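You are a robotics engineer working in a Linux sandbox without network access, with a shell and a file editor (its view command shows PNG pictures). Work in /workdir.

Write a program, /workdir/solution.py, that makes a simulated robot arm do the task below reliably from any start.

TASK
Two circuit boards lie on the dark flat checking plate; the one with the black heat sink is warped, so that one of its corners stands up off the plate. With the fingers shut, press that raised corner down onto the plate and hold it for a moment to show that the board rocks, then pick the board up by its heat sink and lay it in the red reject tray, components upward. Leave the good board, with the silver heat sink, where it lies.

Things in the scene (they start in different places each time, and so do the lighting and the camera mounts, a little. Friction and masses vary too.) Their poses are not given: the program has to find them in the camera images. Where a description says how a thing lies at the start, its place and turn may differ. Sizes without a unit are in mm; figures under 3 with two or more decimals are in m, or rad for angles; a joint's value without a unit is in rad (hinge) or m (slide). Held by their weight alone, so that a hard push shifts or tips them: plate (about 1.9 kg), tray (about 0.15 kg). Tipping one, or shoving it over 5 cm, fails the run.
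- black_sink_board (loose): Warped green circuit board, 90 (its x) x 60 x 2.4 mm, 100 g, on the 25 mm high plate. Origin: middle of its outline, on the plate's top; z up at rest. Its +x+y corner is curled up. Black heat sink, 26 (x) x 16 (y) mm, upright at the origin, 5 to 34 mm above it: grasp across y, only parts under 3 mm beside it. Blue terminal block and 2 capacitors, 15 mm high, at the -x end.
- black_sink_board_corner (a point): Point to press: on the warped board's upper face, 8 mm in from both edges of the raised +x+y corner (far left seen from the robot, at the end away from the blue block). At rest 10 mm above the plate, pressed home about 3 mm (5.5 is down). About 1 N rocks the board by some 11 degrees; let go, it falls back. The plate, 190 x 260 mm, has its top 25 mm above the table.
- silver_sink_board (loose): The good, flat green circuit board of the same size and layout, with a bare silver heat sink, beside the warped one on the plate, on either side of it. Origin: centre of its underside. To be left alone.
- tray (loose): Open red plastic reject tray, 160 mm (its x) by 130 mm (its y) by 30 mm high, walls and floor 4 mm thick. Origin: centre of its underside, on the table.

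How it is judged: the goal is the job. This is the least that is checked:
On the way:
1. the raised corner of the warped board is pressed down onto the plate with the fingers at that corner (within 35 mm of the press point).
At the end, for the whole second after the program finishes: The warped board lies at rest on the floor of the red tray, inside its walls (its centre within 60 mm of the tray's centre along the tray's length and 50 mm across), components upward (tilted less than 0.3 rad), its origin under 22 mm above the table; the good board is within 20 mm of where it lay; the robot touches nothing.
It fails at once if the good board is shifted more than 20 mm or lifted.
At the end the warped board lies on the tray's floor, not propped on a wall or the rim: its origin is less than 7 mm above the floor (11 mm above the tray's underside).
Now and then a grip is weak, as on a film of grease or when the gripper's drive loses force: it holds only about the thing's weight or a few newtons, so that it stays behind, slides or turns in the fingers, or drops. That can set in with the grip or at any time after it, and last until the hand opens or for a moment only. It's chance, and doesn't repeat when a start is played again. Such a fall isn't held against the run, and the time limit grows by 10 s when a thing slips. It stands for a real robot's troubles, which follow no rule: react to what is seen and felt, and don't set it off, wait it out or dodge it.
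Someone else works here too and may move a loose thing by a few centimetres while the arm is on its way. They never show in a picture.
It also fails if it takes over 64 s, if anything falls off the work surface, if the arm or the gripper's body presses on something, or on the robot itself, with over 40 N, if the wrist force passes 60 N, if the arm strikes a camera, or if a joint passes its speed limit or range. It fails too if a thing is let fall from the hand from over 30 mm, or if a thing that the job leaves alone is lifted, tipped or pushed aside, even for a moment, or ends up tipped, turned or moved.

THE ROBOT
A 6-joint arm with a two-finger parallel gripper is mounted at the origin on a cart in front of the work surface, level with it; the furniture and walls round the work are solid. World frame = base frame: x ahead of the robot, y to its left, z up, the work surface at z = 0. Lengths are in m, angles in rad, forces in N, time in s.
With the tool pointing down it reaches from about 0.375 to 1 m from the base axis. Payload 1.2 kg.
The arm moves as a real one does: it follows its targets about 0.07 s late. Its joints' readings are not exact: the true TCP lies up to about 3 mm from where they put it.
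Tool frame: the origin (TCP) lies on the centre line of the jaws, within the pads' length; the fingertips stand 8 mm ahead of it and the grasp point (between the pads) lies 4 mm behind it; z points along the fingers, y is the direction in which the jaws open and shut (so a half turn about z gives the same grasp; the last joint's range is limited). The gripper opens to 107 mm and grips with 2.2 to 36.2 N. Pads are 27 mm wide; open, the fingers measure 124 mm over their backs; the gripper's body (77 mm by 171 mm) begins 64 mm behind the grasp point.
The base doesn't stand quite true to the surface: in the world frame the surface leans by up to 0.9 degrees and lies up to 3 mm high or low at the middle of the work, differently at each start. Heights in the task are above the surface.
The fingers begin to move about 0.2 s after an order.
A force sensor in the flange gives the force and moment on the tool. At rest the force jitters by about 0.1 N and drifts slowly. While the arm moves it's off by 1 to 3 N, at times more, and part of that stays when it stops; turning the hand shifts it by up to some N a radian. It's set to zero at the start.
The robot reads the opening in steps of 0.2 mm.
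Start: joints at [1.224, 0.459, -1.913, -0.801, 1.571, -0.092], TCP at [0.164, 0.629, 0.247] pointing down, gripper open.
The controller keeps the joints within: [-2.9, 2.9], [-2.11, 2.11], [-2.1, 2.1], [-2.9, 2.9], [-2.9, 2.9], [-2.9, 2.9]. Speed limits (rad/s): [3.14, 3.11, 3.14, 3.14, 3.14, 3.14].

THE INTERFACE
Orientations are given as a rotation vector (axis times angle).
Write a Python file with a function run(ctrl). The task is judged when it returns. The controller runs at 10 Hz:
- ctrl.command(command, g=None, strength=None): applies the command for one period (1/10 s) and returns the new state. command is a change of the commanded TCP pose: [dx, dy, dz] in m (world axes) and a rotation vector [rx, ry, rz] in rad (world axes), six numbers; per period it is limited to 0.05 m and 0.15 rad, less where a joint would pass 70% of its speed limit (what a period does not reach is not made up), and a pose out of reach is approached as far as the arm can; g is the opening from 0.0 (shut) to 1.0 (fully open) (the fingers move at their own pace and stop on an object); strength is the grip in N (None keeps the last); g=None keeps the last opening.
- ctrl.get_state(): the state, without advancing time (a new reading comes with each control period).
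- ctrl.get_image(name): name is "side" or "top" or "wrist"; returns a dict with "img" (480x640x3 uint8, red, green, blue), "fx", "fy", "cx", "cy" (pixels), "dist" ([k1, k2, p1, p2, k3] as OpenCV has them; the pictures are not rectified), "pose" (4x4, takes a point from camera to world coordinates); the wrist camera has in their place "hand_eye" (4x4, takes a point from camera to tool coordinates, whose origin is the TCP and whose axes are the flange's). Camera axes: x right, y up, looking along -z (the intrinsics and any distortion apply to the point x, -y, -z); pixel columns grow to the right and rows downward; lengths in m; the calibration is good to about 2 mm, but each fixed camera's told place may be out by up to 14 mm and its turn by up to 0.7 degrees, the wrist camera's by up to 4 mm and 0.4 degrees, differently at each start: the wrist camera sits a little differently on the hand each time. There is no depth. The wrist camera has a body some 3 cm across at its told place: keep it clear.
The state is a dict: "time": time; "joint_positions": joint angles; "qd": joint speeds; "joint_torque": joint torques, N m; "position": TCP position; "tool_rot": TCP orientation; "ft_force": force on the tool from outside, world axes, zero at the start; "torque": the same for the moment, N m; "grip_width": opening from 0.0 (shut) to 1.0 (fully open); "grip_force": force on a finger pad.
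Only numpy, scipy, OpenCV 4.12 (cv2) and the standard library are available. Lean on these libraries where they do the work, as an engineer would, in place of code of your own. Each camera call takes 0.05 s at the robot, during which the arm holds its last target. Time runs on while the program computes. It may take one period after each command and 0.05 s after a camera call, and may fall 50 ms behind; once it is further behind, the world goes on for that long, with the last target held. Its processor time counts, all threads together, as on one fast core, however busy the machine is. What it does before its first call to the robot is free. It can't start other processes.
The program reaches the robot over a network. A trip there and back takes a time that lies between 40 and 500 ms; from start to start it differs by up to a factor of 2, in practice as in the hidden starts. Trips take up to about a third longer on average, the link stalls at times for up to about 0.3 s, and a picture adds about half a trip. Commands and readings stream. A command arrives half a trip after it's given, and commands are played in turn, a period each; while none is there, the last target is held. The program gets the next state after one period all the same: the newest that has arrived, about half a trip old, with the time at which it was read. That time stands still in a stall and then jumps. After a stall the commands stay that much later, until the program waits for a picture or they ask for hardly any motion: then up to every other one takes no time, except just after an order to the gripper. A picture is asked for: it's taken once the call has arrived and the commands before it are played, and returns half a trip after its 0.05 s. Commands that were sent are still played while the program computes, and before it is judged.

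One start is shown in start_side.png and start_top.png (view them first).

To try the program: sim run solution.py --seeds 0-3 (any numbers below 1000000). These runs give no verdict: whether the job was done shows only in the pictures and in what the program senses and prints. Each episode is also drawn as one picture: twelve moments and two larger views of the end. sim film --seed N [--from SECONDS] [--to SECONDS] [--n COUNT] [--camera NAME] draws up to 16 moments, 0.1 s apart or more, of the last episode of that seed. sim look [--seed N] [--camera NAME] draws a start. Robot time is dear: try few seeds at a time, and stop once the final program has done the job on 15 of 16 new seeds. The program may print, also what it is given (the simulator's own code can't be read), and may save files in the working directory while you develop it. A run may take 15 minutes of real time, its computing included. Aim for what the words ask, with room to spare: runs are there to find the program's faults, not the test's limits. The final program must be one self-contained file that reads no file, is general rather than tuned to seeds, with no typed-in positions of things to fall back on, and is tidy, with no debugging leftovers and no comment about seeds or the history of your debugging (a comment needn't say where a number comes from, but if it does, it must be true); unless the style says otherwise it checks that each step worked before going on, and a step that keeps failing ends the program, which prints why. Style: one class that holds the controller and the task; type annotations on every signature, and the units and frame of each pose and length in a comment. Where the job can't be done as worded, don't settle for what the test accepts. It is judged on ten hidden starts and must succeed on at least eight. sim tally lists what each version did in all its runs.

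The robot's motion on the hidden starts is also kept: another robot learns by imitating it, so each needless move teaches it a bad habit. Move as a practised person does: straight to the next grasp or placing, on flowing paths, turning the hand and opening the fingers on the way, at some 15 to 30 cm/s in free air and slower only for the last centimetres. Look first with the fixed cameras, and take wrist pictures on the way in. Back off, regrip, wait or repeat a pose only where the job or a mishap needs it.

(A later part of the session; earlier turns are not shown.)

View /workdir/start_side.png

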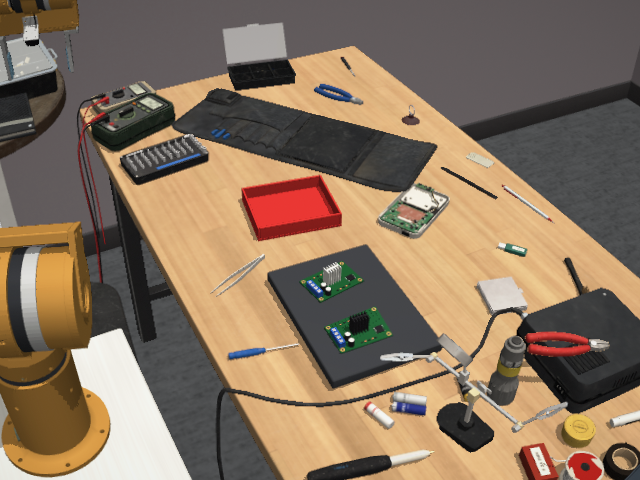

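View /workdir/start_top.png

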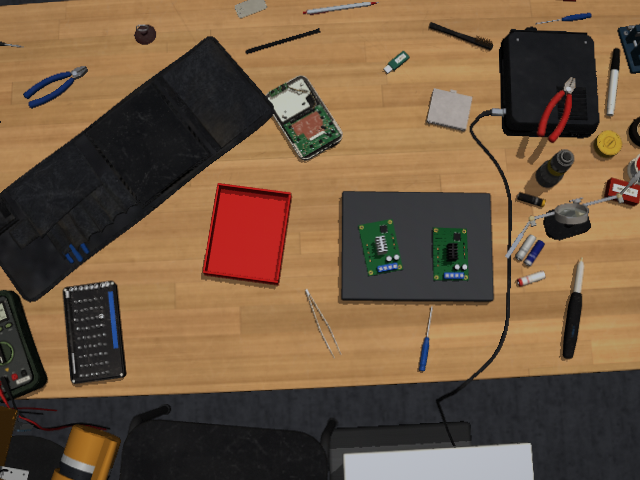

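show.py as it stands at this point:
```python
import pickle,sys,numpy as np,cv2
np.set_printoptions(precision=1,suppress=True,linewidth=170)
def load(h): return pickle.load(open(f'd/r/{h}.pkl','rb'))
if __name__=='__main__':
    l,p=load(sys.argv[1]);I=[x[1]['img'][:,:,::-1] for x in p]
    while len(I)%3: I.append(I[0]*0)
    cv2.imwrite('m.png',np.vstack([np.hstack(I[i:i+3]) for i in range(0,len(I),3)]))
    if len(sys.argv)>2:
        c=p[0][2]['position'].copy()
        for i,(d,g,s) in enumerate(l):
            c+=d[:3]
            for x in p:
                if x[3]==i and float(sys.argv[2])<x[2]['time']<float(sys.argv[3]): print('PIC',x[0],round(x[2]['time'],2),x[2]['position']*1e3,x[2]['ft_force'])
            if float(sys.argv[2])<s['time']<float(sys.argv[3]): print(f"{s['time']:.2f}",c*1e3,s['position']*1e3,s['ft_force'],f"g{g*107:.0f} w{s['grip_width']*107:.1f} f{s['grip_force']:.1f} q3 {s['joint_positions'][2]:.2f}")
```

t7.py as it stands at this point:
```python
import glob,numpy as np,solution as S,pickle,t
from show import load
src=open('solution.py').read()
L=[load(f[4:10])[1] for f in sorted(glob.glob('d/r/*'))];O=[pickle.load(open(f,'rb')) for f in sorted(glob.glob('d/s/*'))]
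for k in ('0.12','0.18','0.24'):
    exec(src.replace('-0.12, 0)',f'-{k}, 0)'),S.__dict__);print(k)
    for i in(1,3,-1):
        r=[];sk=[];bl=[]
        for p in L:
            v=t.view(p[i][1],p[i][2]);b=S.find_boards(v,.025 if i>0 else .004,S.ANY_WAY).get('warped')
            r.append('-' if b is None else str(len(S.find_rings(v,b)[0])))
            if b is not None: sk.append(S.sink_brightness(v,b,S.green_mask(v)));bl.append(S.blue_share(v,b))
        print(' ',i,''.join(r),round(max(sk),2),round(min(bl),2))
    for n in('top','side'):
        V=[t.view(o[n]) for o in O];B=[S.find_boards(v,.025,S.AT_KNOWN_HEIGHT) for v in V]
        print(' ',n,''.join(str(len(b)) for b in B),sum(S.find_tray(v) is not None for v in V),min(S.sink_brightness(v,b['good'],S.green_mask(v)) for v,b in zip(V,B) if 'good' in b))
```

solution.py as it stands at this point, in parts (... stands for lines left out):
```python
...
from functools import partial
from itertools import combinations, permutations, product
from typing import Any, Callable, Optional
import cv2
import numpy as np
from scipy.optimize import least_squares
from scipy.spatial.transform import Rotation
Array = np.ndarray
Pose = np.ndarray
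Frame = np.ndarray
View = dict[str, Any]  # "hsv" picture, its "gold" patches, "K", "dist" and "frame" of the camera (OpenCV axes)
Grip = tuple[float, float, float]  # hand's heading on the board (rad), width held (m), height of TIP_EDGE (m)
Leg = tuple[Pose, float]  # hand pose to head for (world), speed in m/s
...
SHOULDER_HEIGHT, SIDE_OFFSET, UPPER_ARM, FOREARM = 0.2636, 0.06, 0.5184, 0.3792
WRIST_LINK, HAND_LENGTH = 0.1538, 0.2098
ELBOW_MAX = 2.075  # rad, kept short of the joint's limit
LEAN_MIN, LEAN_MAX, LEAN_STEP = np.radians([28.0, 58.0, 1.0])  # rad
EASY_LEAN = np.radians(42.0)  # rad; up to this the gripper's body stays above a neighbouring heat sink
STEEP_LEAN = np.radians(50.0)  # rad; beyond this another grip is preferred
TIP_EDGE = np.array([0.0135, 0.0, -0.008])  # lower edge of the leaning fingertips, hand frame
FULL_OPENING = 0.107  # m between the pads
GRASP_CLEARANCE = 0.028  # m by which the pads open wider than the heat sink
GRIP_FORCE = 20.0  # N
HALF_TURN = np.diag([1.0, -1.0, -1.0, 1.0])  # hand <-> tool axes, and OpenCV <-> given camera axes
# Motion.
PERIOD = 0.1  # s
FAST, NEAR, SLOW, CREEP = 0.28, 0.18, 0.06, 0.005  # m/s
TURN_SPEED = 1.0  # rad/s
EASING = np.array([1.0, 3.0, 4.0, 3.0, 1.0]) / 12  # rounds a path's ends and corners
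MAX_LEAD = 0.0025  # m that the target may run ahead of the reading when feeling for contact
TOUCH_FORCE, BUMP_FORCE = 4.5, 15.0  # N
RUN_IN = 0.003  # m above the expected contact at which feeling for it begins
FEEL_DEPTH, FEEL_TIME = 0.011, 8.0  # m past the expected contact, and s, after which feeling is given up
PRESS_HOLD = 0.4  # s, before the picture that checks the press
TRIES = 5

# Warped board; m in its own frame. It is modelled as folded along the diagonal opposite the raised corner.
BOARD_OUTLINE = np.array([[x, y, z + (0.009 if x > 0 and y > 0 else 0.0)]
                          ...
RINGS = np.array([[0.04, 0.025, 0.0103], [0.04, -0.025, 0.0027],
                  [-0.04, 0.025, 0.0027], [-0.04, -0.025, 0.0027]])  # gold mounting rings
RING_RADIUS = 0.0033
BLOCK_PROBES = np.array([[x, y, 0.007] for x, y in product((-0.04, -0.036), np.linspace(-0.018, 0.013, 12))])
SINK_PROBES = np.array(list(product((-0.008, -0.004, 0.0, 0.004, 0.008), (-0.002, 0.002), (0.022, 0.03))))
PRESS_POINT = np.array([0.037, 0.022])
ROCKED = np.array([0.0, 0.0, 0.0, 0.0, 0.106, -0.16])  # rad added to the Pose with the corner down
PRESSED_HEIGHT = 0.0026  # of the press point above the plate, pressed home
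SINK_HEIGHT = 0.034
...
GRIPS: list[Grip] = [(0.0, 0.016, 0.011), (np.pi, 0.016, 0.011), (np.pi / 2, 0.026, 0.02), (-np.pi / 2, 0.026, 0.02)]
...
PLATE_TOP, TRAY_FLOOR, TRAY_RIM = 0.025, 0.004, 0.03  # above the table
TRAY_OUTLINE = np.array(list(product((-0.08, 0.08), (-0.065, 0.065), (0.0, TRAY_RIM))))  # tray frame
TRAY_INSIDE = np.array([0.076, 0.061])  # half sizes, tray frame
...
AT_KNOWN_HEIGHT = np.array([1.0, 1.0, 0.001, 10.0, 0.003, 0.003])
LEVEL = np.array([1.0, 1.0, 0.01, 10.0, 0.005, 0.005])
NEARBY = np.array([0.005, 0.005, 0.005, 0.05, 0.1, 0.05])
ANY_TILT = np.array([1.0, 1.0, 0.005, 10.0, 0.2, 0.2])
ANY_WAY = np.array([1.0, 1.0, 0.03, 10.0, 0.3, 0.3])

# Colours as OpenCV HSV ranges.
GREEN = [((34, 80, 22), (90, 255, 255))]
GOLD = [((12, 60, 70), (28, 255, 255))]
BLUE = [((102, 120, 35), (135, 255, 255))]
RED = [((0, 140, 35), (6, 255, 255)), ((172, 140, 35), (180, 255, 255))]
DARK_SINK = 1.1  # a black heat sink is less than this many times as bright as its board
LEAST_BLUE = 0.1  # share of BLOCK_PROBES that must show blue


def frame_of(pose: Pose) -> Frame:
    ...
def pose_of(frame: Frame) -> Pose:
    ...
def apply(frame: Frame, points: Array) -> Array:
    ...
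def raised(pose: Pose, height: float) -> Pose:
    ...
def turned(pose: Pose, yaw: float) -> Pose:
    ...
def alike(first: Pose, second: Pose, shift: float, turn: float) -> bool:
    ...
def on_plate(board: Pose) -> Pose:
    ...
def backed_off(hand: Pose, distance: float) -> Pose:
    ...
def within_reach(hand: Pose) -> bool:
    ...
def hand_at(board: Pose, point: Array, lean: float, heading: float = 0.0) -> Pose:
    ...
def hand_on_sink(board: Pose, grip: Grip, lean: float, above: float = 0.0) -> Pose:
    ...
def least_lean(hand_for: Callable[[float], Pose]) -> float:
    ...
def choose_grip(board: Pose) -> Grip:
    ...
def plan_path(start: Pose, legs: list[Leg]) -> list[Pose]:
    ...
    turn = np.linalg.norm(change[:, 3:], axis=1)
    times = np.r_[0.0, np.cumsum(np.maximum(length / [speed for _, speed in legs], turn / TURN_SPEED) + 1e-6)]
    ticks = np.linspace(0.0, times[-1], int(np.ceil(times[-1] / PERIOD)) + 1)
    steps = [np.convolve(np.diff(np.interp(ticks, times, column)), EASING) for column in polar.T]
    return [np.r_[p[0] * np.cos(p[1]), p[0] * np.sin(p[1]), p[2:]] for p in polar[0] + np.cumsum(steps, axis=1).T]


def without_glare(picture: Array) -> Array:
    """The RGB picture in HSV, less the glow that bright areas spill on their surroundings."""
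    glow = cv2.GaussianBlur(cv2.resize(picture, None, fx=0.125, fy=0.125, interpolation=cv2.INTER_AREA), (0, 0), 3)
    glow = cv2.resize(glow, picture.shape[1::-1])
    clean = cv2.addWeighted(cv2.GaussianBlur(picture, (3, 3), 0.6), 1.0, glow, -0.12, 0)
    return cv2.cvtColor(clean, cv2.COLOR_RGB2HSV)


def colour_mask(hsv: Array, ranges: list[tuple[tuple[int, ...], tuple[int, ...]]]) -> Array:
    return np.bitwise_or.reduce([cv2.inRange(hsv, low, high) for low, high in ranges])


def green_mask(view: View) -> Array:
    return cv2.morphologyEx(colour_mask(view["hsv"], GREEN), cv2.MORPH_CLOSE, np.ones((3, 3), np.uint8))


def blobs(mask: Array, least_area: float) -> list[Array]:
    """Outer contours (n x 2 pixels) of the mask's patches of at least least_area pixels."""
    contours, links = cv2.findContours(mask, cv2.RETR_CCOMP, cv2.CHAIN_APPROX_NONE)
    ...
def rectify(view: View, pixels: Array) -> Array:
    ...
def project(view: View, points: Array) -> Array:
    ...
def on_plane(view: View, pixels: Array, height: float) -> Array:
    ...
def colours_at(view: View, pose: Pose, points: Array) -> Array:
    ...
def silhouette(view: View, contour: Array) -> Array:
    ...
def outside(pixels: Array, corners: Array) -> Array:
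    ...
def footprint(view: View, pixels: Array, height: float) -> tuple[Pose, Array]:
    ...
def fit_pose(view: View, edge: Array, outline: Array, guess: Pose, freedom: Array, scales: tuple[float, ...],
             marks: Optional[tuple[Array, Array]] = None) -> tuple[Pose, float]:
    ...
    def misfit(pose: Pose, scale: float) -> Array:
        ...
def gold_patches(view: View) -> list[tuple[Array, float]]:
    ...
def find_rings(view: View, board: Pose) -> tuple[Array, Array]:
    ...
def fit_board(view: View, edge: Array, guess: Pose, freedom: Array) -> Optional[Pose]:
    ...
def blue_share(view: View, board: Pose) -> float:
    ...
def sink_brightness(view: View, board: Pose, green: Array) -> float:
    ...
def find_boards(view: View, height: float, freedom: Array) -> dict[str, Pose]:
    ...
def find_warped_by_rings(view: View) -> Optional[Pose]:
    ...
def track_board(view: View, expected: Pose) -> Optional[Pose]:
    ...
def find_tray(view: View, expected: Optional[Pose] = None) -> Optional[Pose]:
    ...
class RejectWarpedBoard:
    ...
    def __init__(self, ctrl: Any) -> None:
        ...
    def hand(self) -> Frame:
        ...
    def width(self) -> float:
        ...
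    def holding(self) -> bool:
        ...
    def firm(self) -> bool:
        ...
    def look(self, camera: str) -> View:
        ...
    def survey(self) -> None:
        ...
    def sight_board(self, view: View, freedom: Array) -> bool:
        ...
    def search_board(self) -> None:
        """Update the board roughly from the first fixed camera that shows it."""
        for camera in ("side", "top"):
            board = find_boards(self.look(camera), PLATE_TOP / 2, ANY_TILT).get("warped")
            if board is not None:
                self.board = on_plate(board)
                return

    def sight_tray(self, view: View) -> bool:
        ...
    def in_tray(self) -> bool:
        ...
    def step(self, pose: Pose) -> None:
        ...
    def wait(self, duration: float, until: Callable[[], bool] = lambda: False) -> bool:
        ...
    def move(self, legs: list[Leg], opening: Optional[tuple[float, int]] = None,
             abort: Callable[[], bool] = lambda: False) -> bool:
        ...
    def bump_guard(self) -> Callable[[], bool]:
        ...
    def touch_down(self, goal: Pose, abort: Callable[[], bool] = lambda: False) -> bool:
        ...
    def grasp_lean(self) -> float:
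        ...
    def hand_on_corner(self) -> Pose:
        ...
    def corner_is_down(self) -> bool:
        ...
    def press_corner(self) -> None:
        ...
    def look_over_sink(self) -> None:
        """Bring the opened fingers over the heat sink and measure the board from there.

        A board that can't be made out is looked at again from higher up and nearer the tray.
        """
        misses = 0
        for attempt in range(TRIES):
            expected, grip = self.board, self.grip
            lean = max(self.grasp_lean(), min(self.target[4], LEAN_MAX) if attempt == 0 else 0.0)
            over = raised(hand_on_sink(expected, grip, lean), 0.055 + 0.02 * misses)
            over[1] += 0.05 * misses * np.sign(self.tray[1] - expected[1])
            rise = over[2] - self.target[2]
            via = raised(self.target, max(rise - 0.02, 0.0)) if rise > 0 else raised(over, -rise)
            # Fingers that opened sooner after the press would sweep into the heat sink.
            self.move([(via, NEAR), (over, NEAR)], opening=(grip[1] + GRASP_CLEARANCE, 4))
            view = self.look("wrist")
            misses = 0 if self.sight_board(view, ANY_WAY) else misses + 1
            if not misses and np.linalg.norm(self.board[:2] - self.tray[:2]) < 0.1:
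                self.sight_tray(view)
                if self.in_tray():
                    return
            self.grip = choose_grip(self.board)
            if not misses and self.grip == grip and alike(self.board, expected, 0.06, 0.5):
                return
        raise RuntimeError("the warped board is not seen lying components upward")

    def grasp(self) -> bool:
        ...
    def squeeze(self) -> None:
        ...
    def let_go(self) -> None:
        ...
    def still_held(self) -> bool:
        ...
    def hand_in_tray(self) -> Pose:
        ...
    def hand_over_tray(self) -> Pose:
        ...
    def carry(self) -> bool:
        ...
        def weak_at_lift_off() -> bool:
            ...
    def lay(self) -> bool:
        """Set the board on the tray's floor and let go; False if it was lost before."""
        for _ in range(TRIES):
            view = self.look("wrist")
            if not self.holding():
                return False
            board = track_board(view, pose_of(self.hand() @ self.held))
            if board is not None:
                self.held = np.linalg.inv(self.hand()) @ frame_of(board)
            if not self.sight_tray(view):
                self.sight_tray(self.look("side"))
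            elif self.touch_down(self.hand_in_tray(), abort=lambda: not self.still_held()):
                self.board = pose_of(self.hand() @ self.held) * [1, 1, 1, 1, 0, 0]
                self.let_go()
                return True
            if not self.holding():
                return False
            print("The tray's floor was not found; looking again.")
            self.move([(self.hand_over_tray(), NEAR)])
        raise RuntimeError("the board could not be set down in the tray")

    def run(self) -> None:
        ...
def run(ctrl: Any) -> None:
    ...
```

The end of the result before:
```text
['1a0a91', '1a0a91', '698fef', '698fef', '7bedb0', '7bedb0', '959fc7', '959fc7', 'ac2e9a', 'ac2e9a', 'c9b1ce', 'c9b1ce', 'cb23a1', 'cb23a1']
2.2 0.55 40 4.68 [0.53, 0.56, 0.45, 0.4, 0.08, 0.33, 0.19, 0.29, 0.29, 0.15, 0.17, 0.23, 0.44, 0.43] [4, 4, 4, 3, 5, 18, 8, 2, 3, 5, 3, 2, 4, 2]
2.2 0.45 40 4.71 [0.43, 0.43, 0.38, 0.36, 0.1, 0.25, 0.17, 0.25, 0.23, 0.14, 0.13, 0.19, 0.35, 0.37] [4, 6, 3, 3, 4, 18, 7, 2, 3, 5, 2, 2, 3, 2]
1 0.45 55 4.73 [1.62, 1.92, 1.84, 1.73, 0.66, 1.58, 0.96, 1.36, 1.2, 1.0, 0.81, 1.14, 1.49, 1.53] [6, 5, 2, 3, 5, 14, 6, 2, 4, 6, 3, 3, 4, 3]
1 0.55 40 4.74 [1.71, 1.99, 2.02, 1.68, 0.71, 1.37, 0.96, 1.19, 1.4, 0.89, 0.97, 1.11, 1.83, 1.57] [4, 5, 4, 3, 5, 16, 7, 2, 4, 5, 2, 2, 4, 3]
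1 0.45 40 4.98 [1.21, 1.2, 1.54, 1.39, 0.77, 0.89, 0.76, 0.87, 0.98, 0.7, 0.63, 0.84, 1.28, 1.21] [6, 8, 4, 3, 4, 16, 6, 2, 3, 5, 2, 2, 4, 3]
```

```bash
cd /workdir; cp solution.py old.py; python - <<'E'
s=open('solution.py').read()
i=s.index("def without_glare");j=s.index("def colour_mask")
s=s[:i]+'''def without_glare(picture: Array) -> Array:
    """The RGB picture in HSV, less the glow that highlights spill on their surroundings.

    The glow varies with the lighting; it is taken to be as strong as the darkest places under it allow.
    """
    light = np.square(cv2.GaussianBlur(picture, (3, 3), 0.6) / np.float32(255))
    small = cv2.resize(light, None, fx=0.25, fy=0.25, interpolation=cv2.INTER_AREA)
    glow = cv2.GaussianBlur(np.maximum(small - 0.3, 0.0), (0, 0), 10)
    strength = np.clip(np.percentile((small - 0.01) / (glow + 1e-3), 0.1, method="lower") if False else 0, 0.0, 0.6)
    light -= strength * cv2.resize(glow, picture.shape[1::-1])
    return cv2.cvtColor(cv2.convertScaleAbs(np.sqrt(np.maximum(light, 0.0)), alpha=255), cv2.COLOR_RGB2HSV)


'''+s[j:]
s=s.replace('''    strength = np.clip(np.percentile((small - 0.01) / (glow + 1e-3), 0.1, method="lower") if False else 0, 0.0, 0.6)
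    light -= strength''','''    lit = glow > 0.03
    strength = np.clip(np.percentile((small[lit] - 0.012) / glow[lit], 0.2), 0.0, 0.6) if lit.any() else 0.0
    light -= strength''')
open('solution.py','w').write(s)
E
cat > t7.py <<'E'
import glob,numpy as np,solution as S,pickle,t,time,cv2
from show import load
np.set_printoptions(precision=1,suppress=True,linewidth=200)
L=[load(f[4:10])[1] for f in sorted(glob.glob('d/r/*'))];O=[pickle.load(open(f,'rb')) for f in sorted(glob.glob('d/s/*'))]
for f in('old.py','solution.py'):
    exec(open(f).read(),S.__dict__);t0=time.process_time();S.without_glare(L[0][1][1]['img']);print(f,time.process_time()-t0)
    for i in(1,3,5,-1):
        r=[];sk=[];bl=[]
        for p in L:
            if p[i][0]!='wrist': continue
            v=t.view(p[i][1],p[i][2]);b=S.find_boards(v,.025 if 0<i<5 else .004,S.ANY_WAY).get('warped')
            r.append('-' if b is None else str(len(S.find_rings(v,b)[0])))
            if b is not None: sk.append(S.sink_brightness(v,b,S.green_mask(v)));bl.append(S.blue_share(v,b))
        print(' ',i,''.join(r),round(max(sk),2),round(min(bl),2))
    r=[];rk=[];tr=[]
    for p in L:
        b=S.find_boards(t.view(p[1][1],p[1][2]),.025,S.LEVEL)['warped'];c=S.track_board(t.view(p[2][1],p[2][2]),b+S.ROCKED);rk.append(-9 if c is None else (c-b)@S.ROCKED/(S.ROCKED@S.ROCKED))
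        if len(p)!=6 and p is not L[0]: continue
        v=t.view(p[4][1],p[4][2]);s=p[4][2];H=np.eye(4);H[:3,:3]=S.Rotation.from_rotvec(s['tool_rot']).as_matrix();H[:3,3]=s['position'];H=H@S.HALF_TURN
        e=S.pose_of(H@np.linalg.inv(S.frame_of(S.hand_on_sink(np.zeros(6),S.GRIPS[0],S.pose_of(H)[4]))));c=S.track_board(v,e)
        r.append(None if c is None else (len(S.find_rings(v,c)[0]),round(float(c[2]-e[2])*1e3),round(float(c[4]-e[4]),2)))
        tr.append(S.find_tray(v,S.find_tray(t.view(p[0][1]))) is not None)
    print('  rock',np.array(rk),'\n  held',r,all(tr))
    for n in('top','side'):
        V=[t.view(o[n]) for o in O];B=[S.find_boards(v,.025,S.AT_KNOWN_HEIGHT) for v in V]
        print(' ',n,''.join(str(len(b)) for b in B),sum(S.find_tray(v) is not None for v in V),min(S.sink_brightness(v,b['good'],S.green_mask(v)) for v,b in zip(V,B) if 'good' in b))
cv2.imwrite('m.png',np.vstack([np.hstack([L[k][i][1]['img'][:,:,::-1],cv2.cvtColor(t.view(L[k][i][1],L[k][i][2])['hsv'],cv2.COLOR_HSV2BGR),cv2.cvtColor(S.green_mask(t.view(L[k][i][1],L[k][i][2])),8)]) for k,i in((0,4),(0,5),(4,5))]))
E
OMP_NUM_THREADS=1 python t7.py
```

View /workdir/m.png

```text
old.py 0.009638106000000035
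  1 33333333333333332233 0.6 0.17
  3 33333333333333333333 0.63 0.29
  5 -3332--3--331-3-331 0.82 0.25
  -1 23332333323302333331 0.82 0.25
  rock [0.9 1.  1.  0.9 1.  0.9 0.9 0.9 0.9 0.9 0.9 0.9 0.9 0.9 0.9 0.9 1.  1.  1.  0.9] 
  held [(0, -9, 0.04), (2, 1, 0.0), (3, 2, 0.0), (2, -3, 0.01), (2, 0, 0.01), (3, 0, 0.01), (3, 1, 0.0)] True
  top 22222222222222222222 20 1.8753259251462342
  side 22222222222222221222 20 2.064547490988481
solution.py 0.010606199000001482
  1 33333333333333332233 0.6 0.12
  3 33333333333333333333 0.63 0.25
  5 -333---3--321-3-231 0.79 0.21
  -1 2333-333233202333231 0.79 0.21
  rock [0.9 1.  1.  0.9 1.  0.9 0.9 0.9 0.9 0.9 0.9 0.9 0.9 0.9 0.9 0.9 1.  1.  1.  0.9] 
  held [(0, -19, 0.1), (2, 0, 0.01), (3, 2, 0.0), (2, -4, 0.02), (2, -1, 0.01), (3, 0, 0.01), (3, 1, 0.0)] True
  top 22222222222222222222 20 1.7198180152880855
  side 10222222222222221222 20 1.9007569062434242
```

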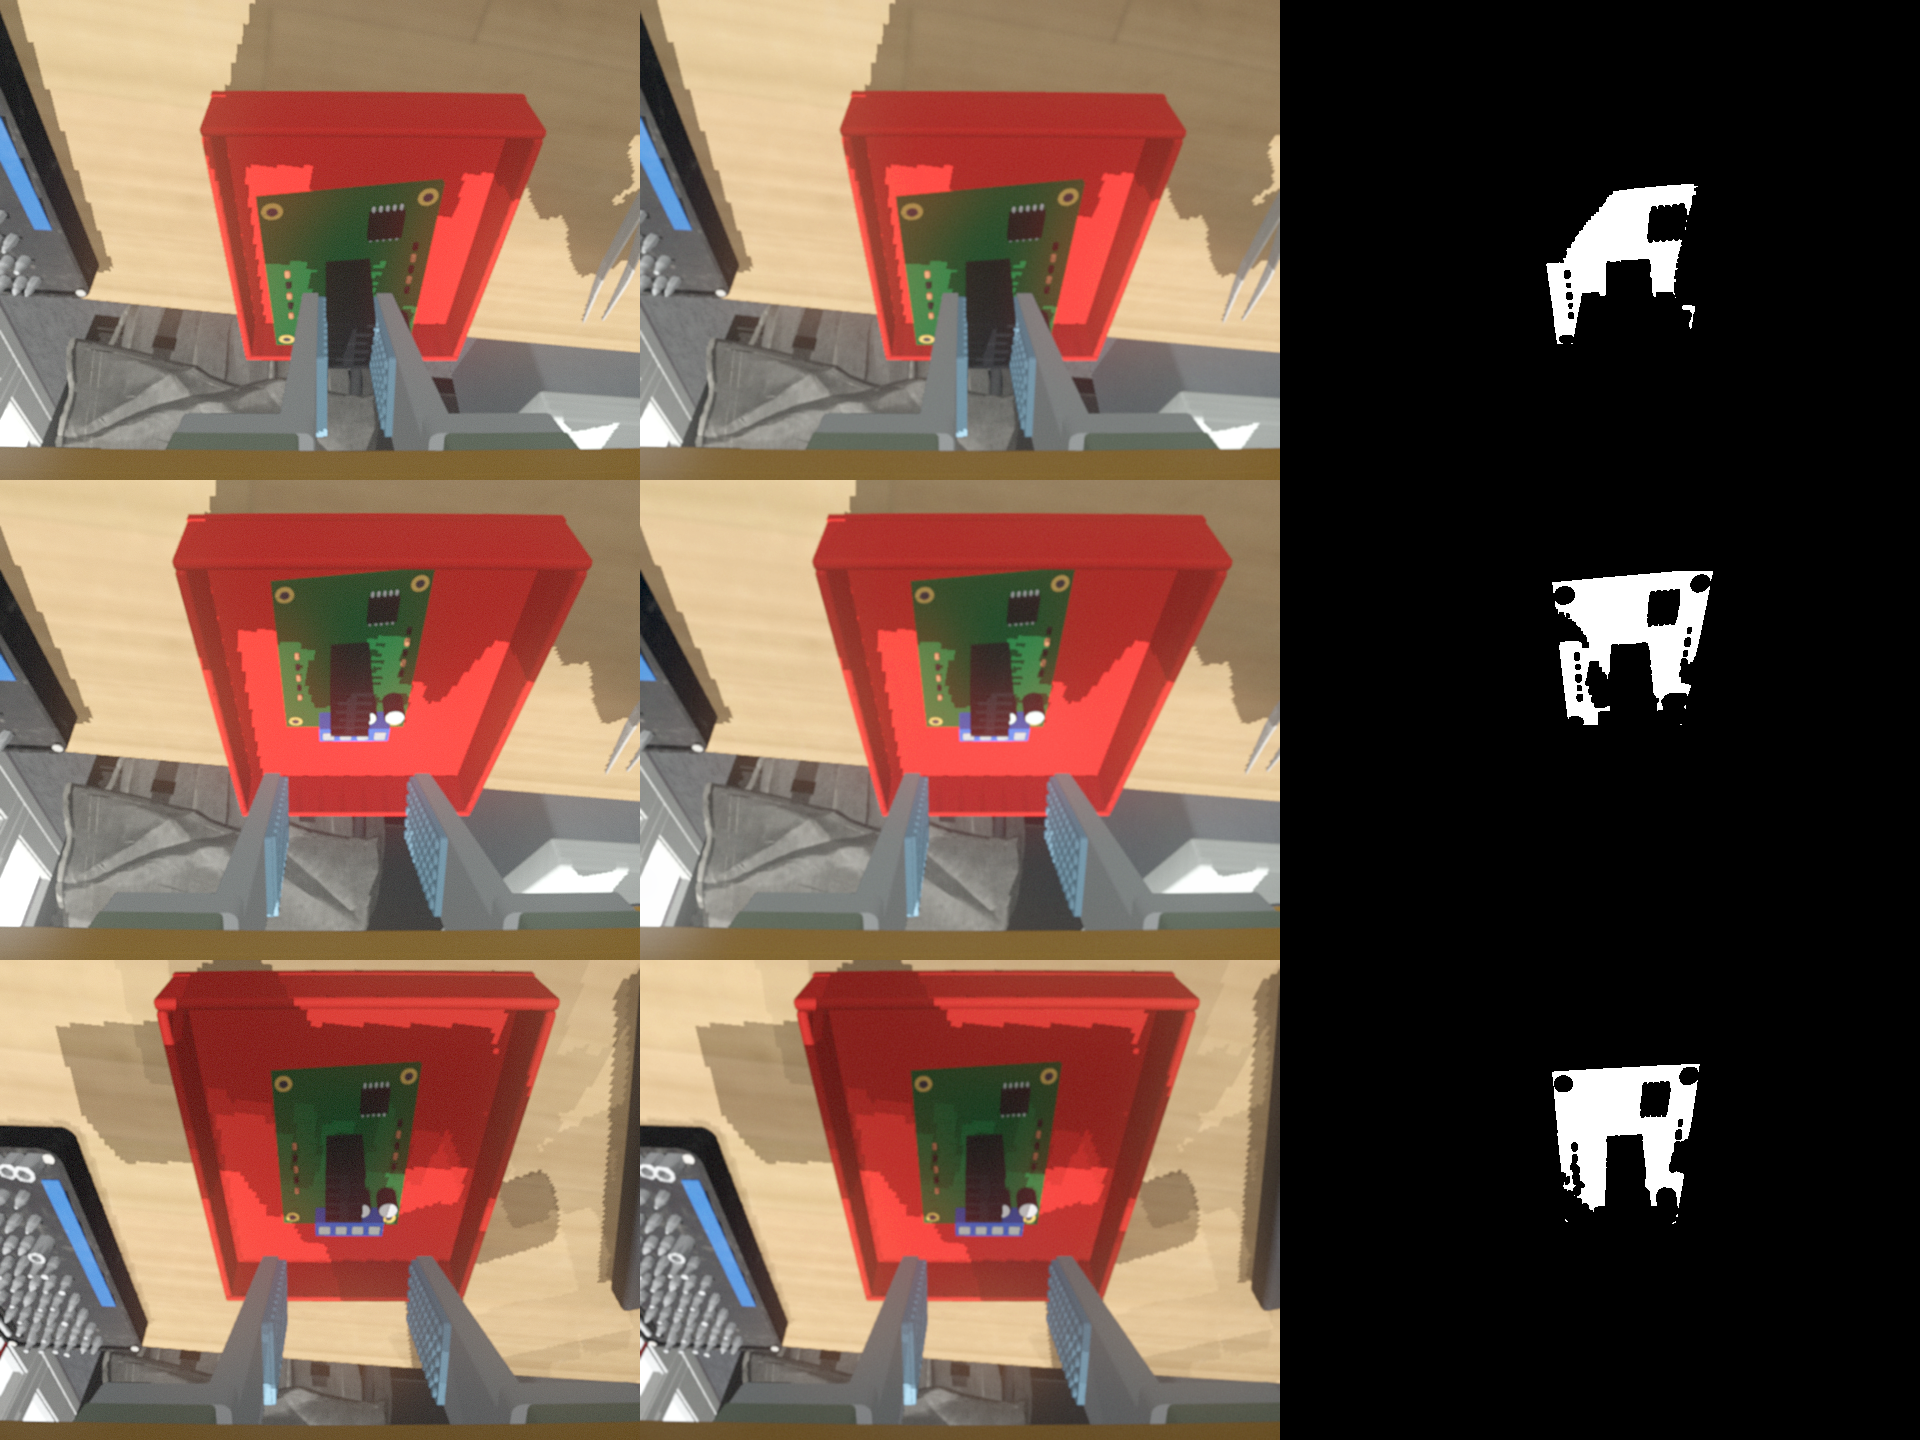

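```bash
cd /workdir; python - <<'E'
s=open('old.py').read()
def rep(a,b):
    global s
    assert a in s,a
    s=s.replace(a,b)
i=s.index("def without_glare");j=s.index("def colour_mask")
s=s[:i]+'''def spread(channels: Array, sigma: float) -> Array:
    """A wide Gaussian blur of sigma pixels, worked out at low resolution."""
    small = cv2.resize(channels, None, fx=0.125, fy=0.125, interpolation=cv2.INTER_AREA)
    return cv2.resize(cv2.GaussianBlur(small, (0, 0), sigma / 8), channels.shape[1::-1])


def without_glare(picture: Array) -> Array:
    """The RGB picture in HSV, less the haze round bright areas and the red glow round the lit tray.

    The glow varies with the lighting; it is taken to be as strong as the least red places under it allow.
    """
    picture = cv2.GaussianBlur(picture, (3, 3), 0.6)
    red, green = (np.square(picture[..., channel] / np.float32(255)) for channel in (0, 1))
    glow = spread(np.maximum(red - 2 * green - 0.25, 0.0), 40)
    lit = glow > 0.02
    if lit.any():
        strength = np.clip(np.percentile((red - 0.15 * green)[lit] / glow[lit], 1), 0.0, 1.0)
        picture[..., 0] = 255 * np.sqrt(np.maximum(red - strength * glow, 0.0))
    return cv2.cvtColor(cv2.addWeighted(picture, 1.0, spread(picture, 24), -0.12, 0), cv2.COLOR_RGB2HSV)


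'''+s[j:]
rep("BLUE = [((102, 120, 35), (135, 255, 255))]","BLUE = [((102, 120, 35), (140, 255, 255)), ((112, 80, 90), (140, 255, 255))]")
rep('''            if board is not None:
                self.held''','''            if board is not None and len(find_rings(view, board)[0]) >= 2:
                self.held''')
rep("RUN_IN = 0.003","RUN_IN = 0.0035")
open('solution.py','w').write(s)
E
OMP_NUM_THREADS=1 python t7.py | tail -11
```

View /workdir/m.png

```text
  top 22222222222222222222 20 1.8753259251462342
  side 22222222222222221222 20 2.064547490988481
solution.py 0.010155413999999752
  1 33333333333333332233 0.6 0.17
  3 33333333333333333333 0.63 0.33
  5 23333--3--231-3-231 0.78 0.33
  -1 23333333322323333231 0.71 0.29
  rock [0.9 1.  1.  0.9 1.  0.9 0.9 0.9 0.9 0.9 0.9 0.9 0.9 0.9 0.9 0.9 1.  1.  1.  0.9] 
  held [(3, -3, 0.0), (2, 2, 0.0), (3, 2, 0.0), (2, -3, -0.0), (2, 0, -0.0), (3, 0, 0.0), (3, 1, 0.0)] True
  top 22222222222222222222 20 2.0491515069719206
  side 22222222222222221222 20 2.0585532498143926
```

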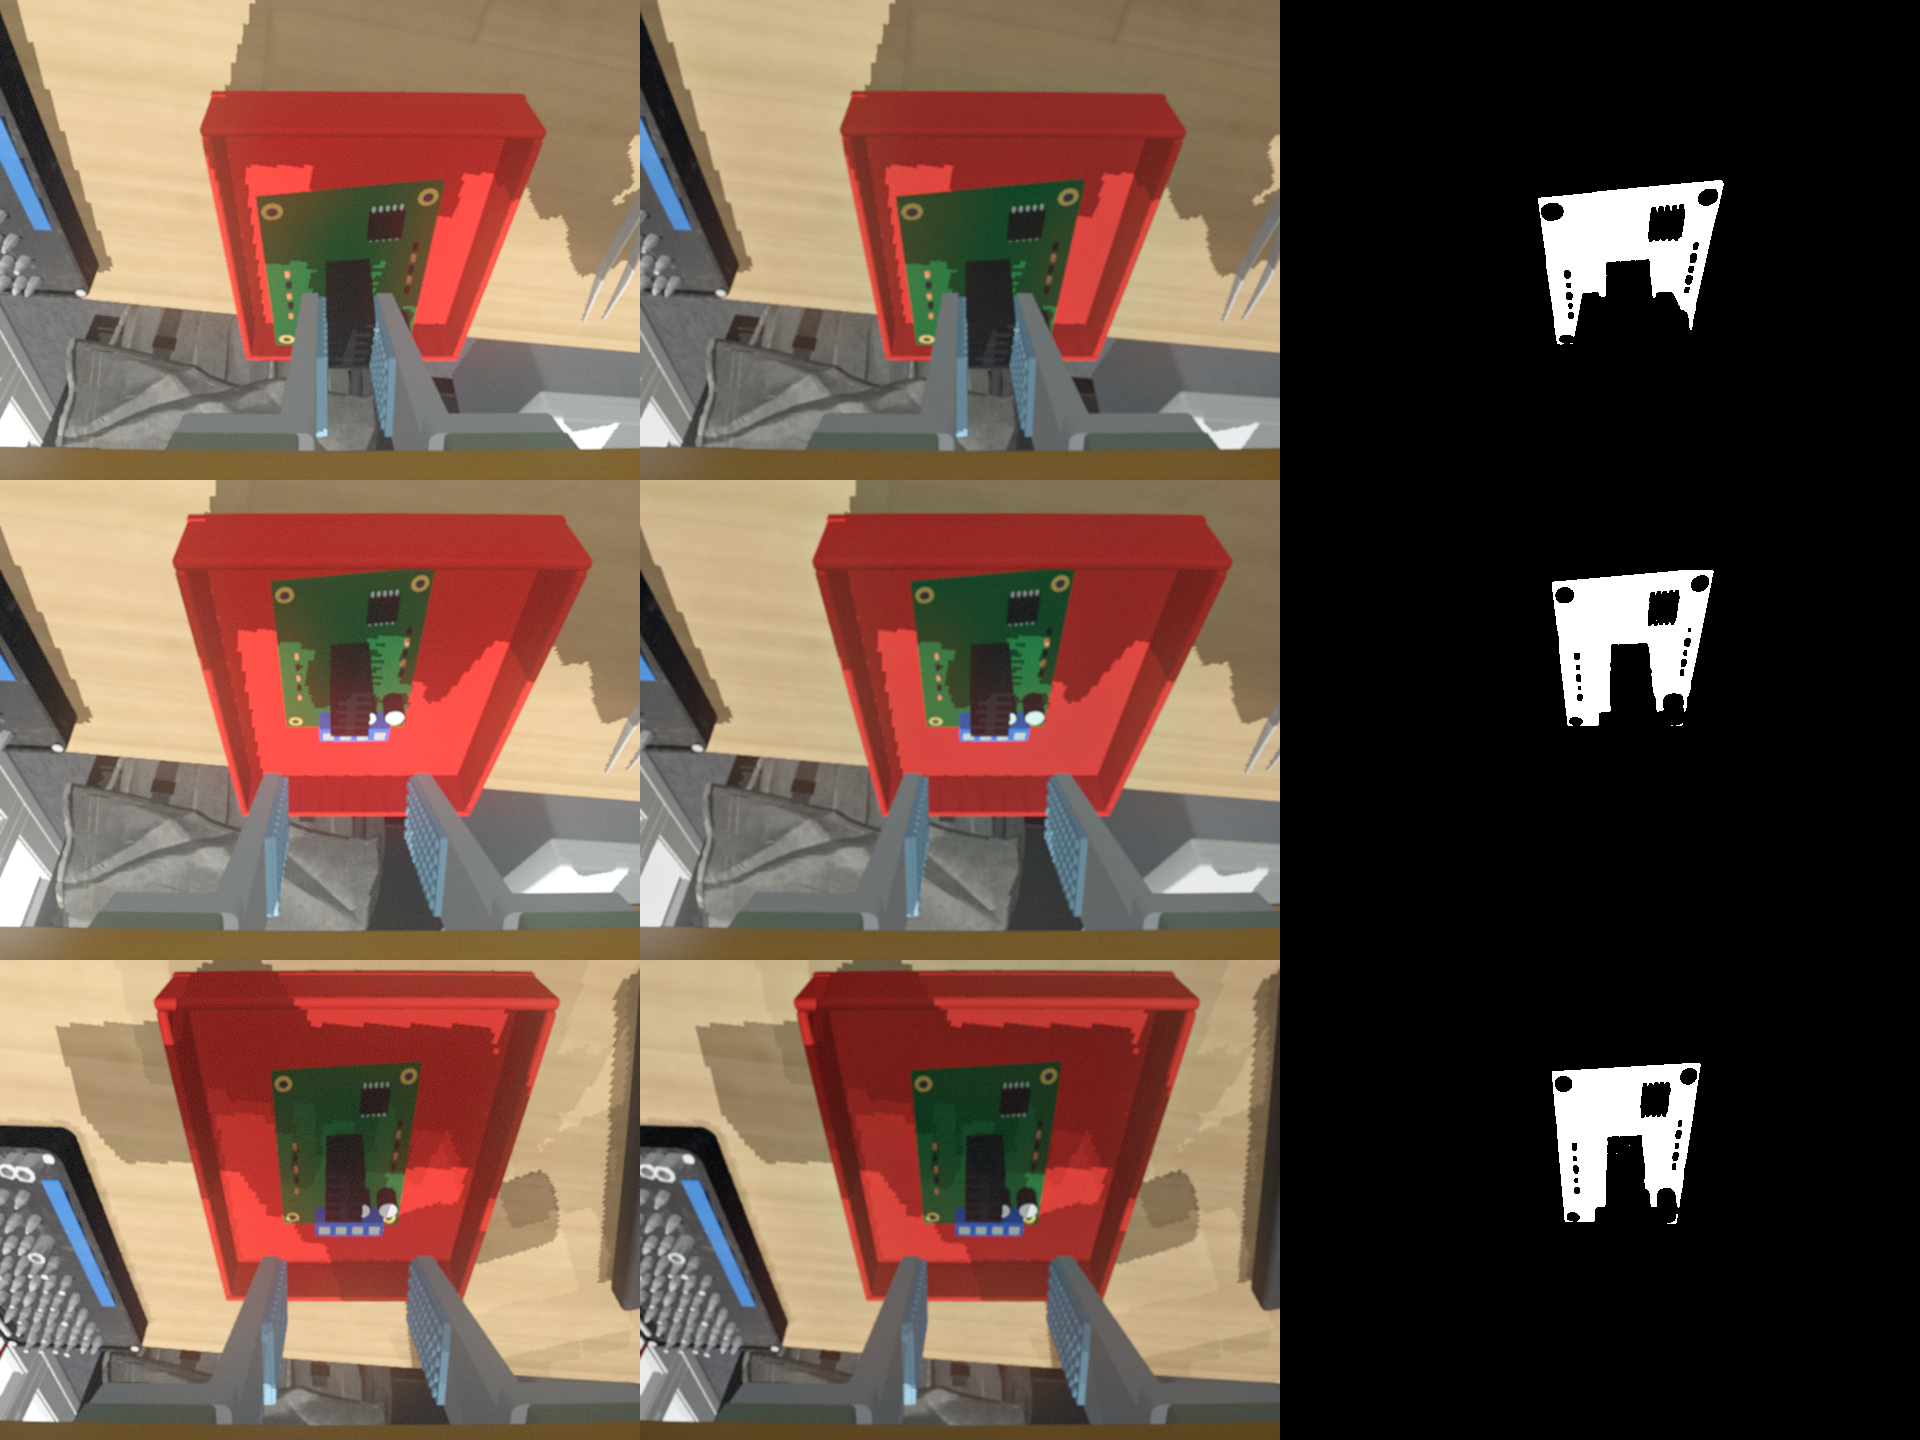

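```bash
cd /workdir; python - <<'E'
s=open('solution.py').read()
a='''            misses = 0 if self.sight_board(view, ANY_WAY) else misses + 1
            if not misses and np.linalg'''
assert a in s
s=s.replace(a,'''            misses = 0 if self.sight_board(view, ANY_WAY) else misses + 1
            if misses:
                print("The board can't be made out from here; looking again.")
            elif np.linalg''')
a='''LEVEL):
                continue'''
assert a in s
s=s.replace(a,'''LEVEL):
                print("The board can't be made out from here; looking again.")
                continue''')
open('solution.py','w').write(s)
E
awk 'length>120' solution.py; sim run solution.py --seeds 108 | grep -v drawn; sim run solution.py --seeds 200-215 | tee final.txt | grep -v -E 'printed|drawn' | sed 's/(forces smoothed.*limit)//'
python - <<'E'
import cv2,numpy as np,re
F=re.findall(r'picture: (\S+)',open('final.txt').read());T=[]
for f in F:
    im=cv2.imread(f);a=cv2.resize(im[70:190,80:240],(240,180));b=cv2.resize(im[450+70:450+190,980:1140],(240,180))
    t=np.vstack([np.hstack([a,b]),np.hstack([cv2.resize(im[675:1050,80:580],(240,180)),cv2.resize(im[790:1060,720:1080],(240,180))])])
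    cv2.putText(t,f[-7:-4],(5,18),0,.6,(0,255,255),2);T.append(t)
cv2.imwrite('m.png',np.vstack([np.hstack(T[i:i+4]) for i in range(0,16,4)]))
E
```

View /workdir/m.png

```text
seed 108: ran (17.17 s, 0.06 s of it while the program computed)
  peaks (forces smoothed over 0.04 s; joint_speed as a share of its limit): {'wrist_N': 19.74, 'joint_speed': 0.22}; upsets: ['tray was moved 27 mm at 1.5 s']
  printed:
    The warped board lies in the reject tray.
1 run
seed 200: ran (17.72 s, 0.22 s of it while the program computed)
  peaks : {'wrist_N': 18.06, 'joint_speed': 0.18}
    The warped board lies in the reject tray.
seed 201: ran (18.44 s, 0.31 s of it while the program computed)
  peaks : {'wrist_N': 18.71, 'joint_speed': 0.19}
    The warped board lies in the reject tray.
seed 202: ran (17.87 s, 0.15 s of it while the program computed)
  peaks : {'wrist_N': 15.43, 'joint_speed': 0.17}
    The warped board lies in the reject tray.
seed 203: ran (17.29 s, 0.35 s of it while the program computed)
  peaks : {'wrist_N': 19.76, 'joint_speed': 0.17}; upsets: ['tray was moved 23 mm at 2.2 s']
    The warped board lies in the reject tray.
seed 204: ran (16.18 s, 0.14 s of it while the program computed)
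  peaks : {'wrist_N': 16.03, 'joint_speed': 0.17}
    The warped board lies in the reject tray.
seed 205: ran (17.04 s, 0.11 s of it while the program computed)
  peaks : {'wrist_N': 17.79, 'joint_speed': 0.18}; upsets: ['tray was moved 21 mm at 1.8 s']
    The warped board lies in the reject tray.
seed 206: ran (17.64 s)
  peaks : {'wrist_N': 20.72, 'joint_speed': 0.2}; upsets: ['tray was moved 22 mm at 2.2 s']
    The warped board lies in the reject tray.
seed 207: ran (16.23 s, 0.19 s of it while the program computed)
  peaks : {'wrist_N': 16.22, 'joint_speed': 0.15}; upsets: ['tray was moved 16 mm at 1.5 s']
    The warped board lies in the reject tray.
seed 208: ran (19.17 s, 0.21 s of it while the program computed)
  peaks : {'wrist_N': 16.86, 'joint_speed': 0.15}
    The warped board lies in the reject tray.
seed 209: ran (17.35 s, 0.07 s of it while the program computed)
  peaks : {'wrist_N': 16.8, 'joint_speed': 0.17}
    The warped board lies in the reject tray.
seed 210: ran (17.09 s, 0.2 s of it while the program computed)
  peaks : {'wrist_N': 14.14, 'joint_speed': 0.17}; upsets: ['tray was moved 23 mm at 2.3 s']
    The warped board lies in the reject tray.
seed 211: ran (17.33 s, 0.12 s of it while the program computed)
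  peaks : {'wrist_N': 19.6, 'joint_speed': 0.19}; upsets: ['tray was moved 22 mm at 1.9 s']
    The warped board lies in the reject tray.
seed 212: ran (17.44 s, 0.12 s of it while the program computed)
  peaks : {'wrist_N': 16.09, 'joint_speed': 0.22}
    The warped board lies in the reject tray.
seed 213: ran (17.83 s, 0.16 s of it while the program computed)
  peaks : {'wrist_N': 25.98, 'joint_speed': 0.24}
    The warped board lies in the reject tray.
seed 214: ran (20.65 s, 0.22 s of it while the program computed)
  peaks : {'wrist_N': 23.52, 'joint_speed': 0.15}; upsets: ['tray was moved 24 mm at 2.0 s']
    The grip is weak; gripping again.
    The warped board lies in the reject tray.
seed 215: ran (17.87 s, 0.1 s of it while the program computed)
  peaks : {'wrist_N': 18.12, 'joint_speed': 0.18}; upsets: ['tray was moved 25 mm at 1.7 s']
    The warped board lies in the reject tray.
16 run
```

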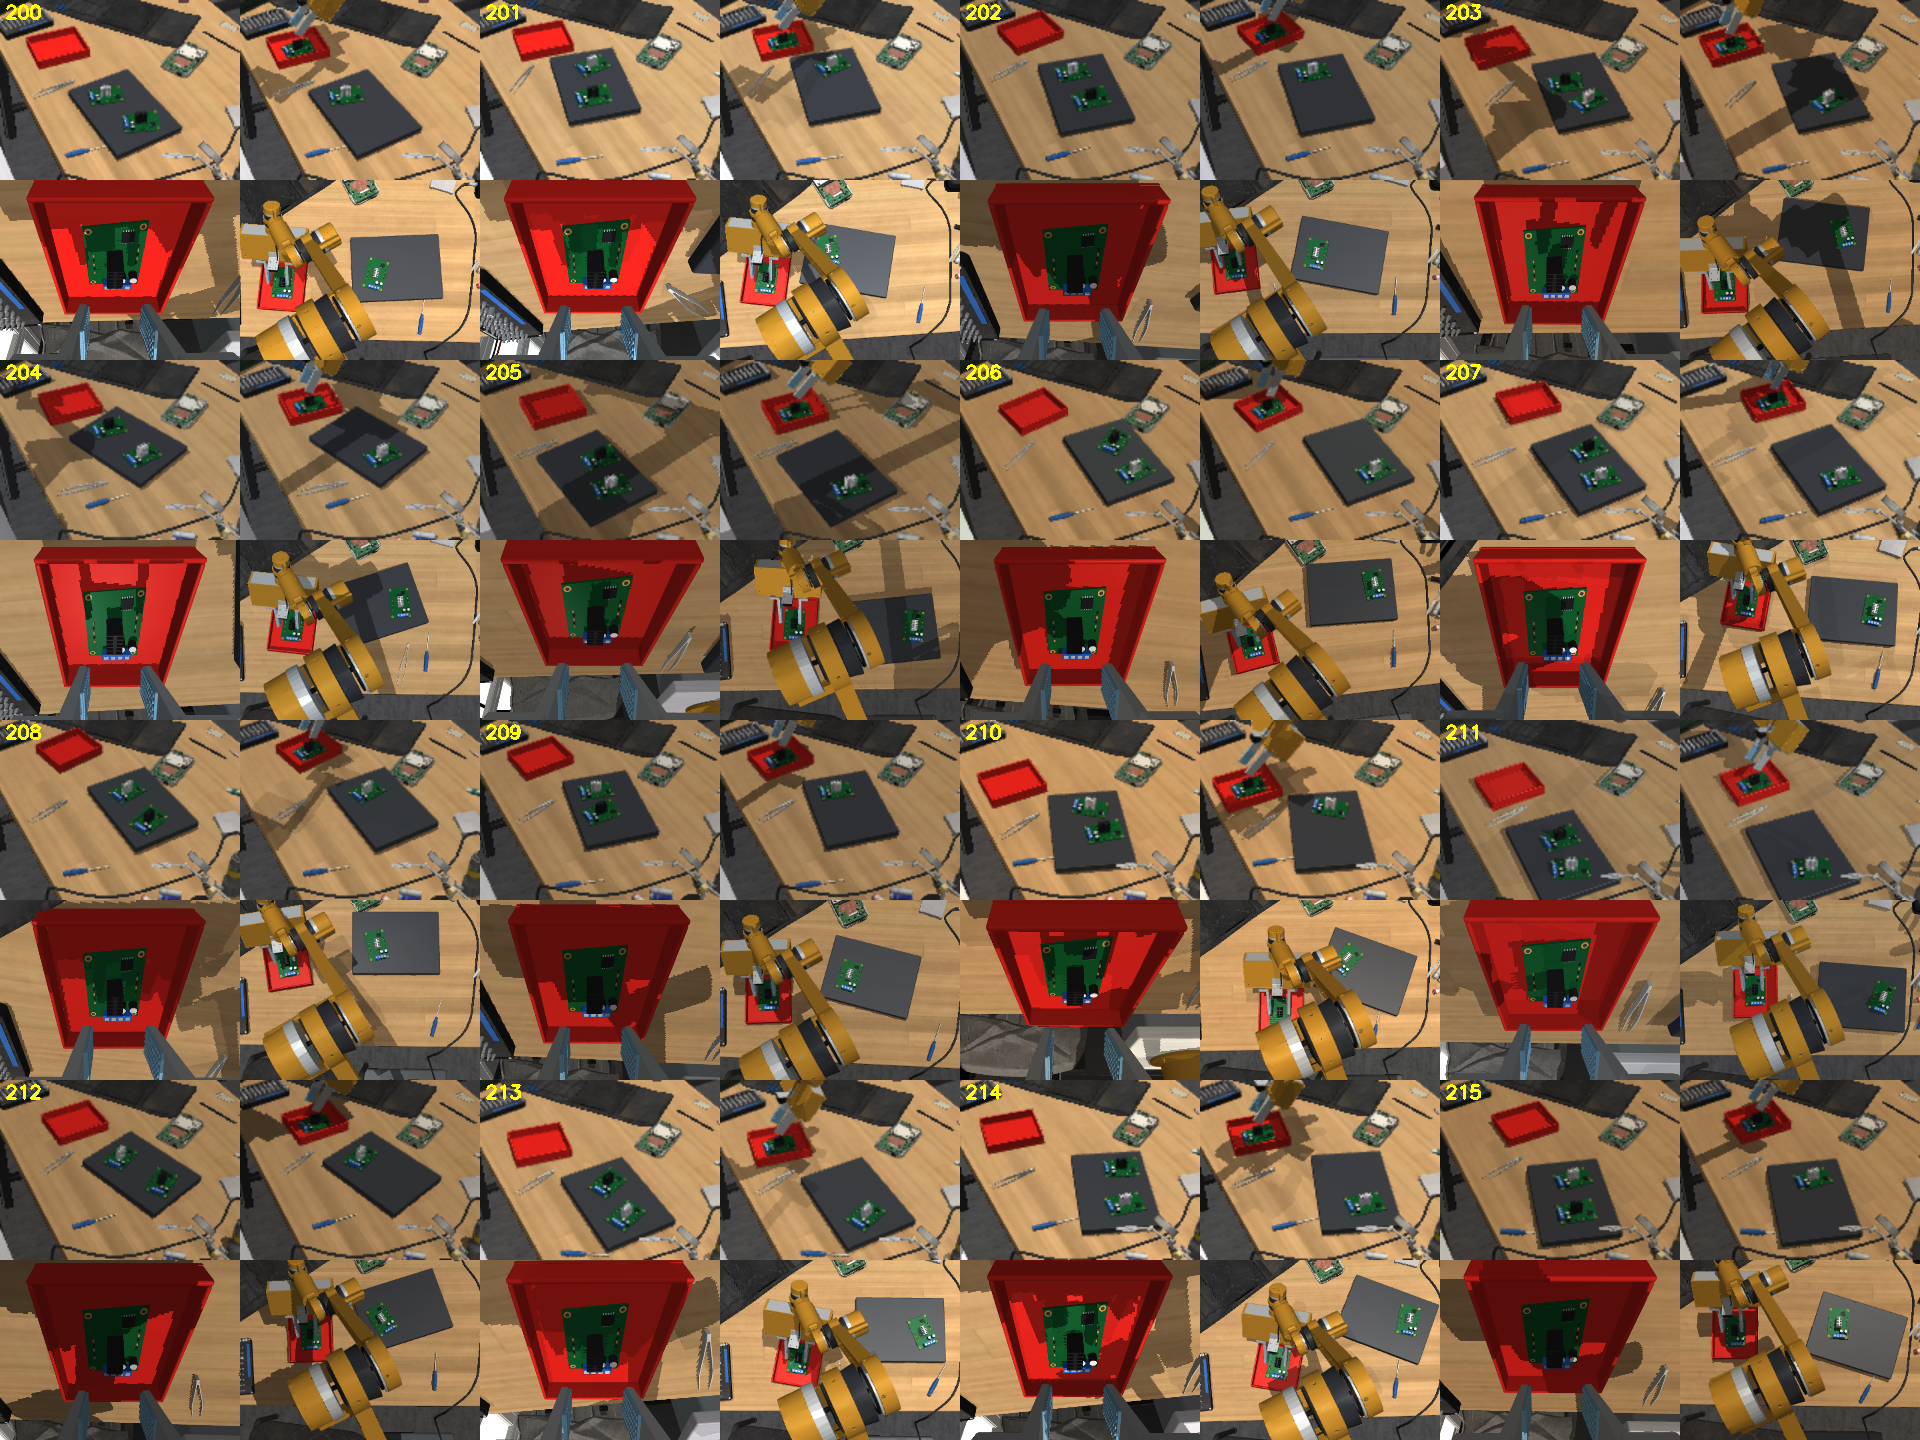

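```bash
cd /workdir; sim tally | tail -8; rm -rf d __pycache__ t*.py kin.py probe.py snap.py show.py dev.* drop.* weak.py old.py wrap*.txt m.png m2.png o.txt final.txt; ls; grep -n -i -E 'dbg|seed|open\(' solution.py
```

```text
version 18, drop.py: 1 runs, on seeds 7; peak wrist force 20 N, highest fall 32 mm, largest shift of a thing to be left alone 0 mm
version 19, drop.py: 1 runs, on seeds 8; peak wrist force 19 N, highest fall 26 mm, largest shift of a thing to be left alone 0 mm
version 20, weak.py: 1 runs, on seeds 18; peak wrist force 16 N, highest fall 0 mm, largest shift of a thing to be left alone 0 mm
version 21, drop.py: 1 runs, on seeds 4; peak wrist force 22 N, highest fall 38 mm, largest shift of a thing to be left alone 0 mm
version 22, drop.py: 1 runs, on seeds 19; peak wrist force 20 N, highest fall 45 mm, largest shift of a thing to be left alone 0 mm
version 23, solution.py: 16 runs, on seeds 100-115; peak wrist force 24 N, highest fall 0 mm, largest shift of a thing to be left alone 0 mm
version 24, dev.py: 1 runs, on seeds 108; peak wrist force 22 N, highest fall 0 mm, largest shift of a thing to be left alone 0 mm
version 25, solution.py as it stands: 17 runs, on seeds 108,200-215; peak wrist force 26 N, highest fall 0 mm, largest shift of a thing to be left alone 0 mm
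pics
solution.py
start_side.png
start_top.png
```

```bash
cd /workdir; sim tally | cut -c1-190
```

```text
versions 1-13: 46 runs
version 14, drop.py: 2 runs, on seeds 2,12; peak wrist force 20 N, highest fall 32 mm, largest shift of a thing to be left alone 0 mm
version 15, drop.py: 1 runs, on seeds 11; peak wrist force 26 N, highest fall 43 mm, largest shift of a thing to be left alone 0 mm
version 16, drop.py: 1 runs, on seeds 4; peak wrist force 16 N, highest fall 38 mm, largest shift of a thing to be left alone 0 mm
version 17, drop.py: 2 runs, on seeds 5,13; peak wrist force 15 N, highest fall 65 mm, largest shift of a thing to be left alone 0 mm
version 18, drop.py: 1 runs, on seeds 7; peak wrist force 20 N, highest fall 32 mm, largest shift of a thing to be left alone 0 mm
version 19, drop.py: 1 runs, on seeds 8; peak wrist force 19 N, highest fall 26 mm, largest shift of a thing to be left alone 0 mm
version 20, weak.py: 1 runs, on seeds 18; peak wrist force 16 N, highest fall 0 mm, largest shift of a thing to be left alone 0 mm
version 21, drop.py: 1 runs, on seeds 4; peak wrist force 22 N, highest fall 38 mm, largest shift of a thing to be left alone 0 mm
version 22, drop.py: 1 runs, on seeds 19; peak wrist force 20 N, highest fall 45 mm, largest shift of a thing to be left alone 0 mm
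version 23, solution.py: 16 runs, on seeds 100-115; peak wrist force 24 N, highest fall 0 mm, largest shift of a thing to be left alone 0 mm
version 24, dev.py: 1 runs, on seeds 108; peak wrist force 22 N, highest fall 0 mm, largest shift of a thing to be left alone 0 mm
version 25, solution.py as it stands: 17 runs, on seeds 108,200-215; peak wrist force 26 N, highest fall 0 mm, largest shift of a thing to be left alone 0 mm
```

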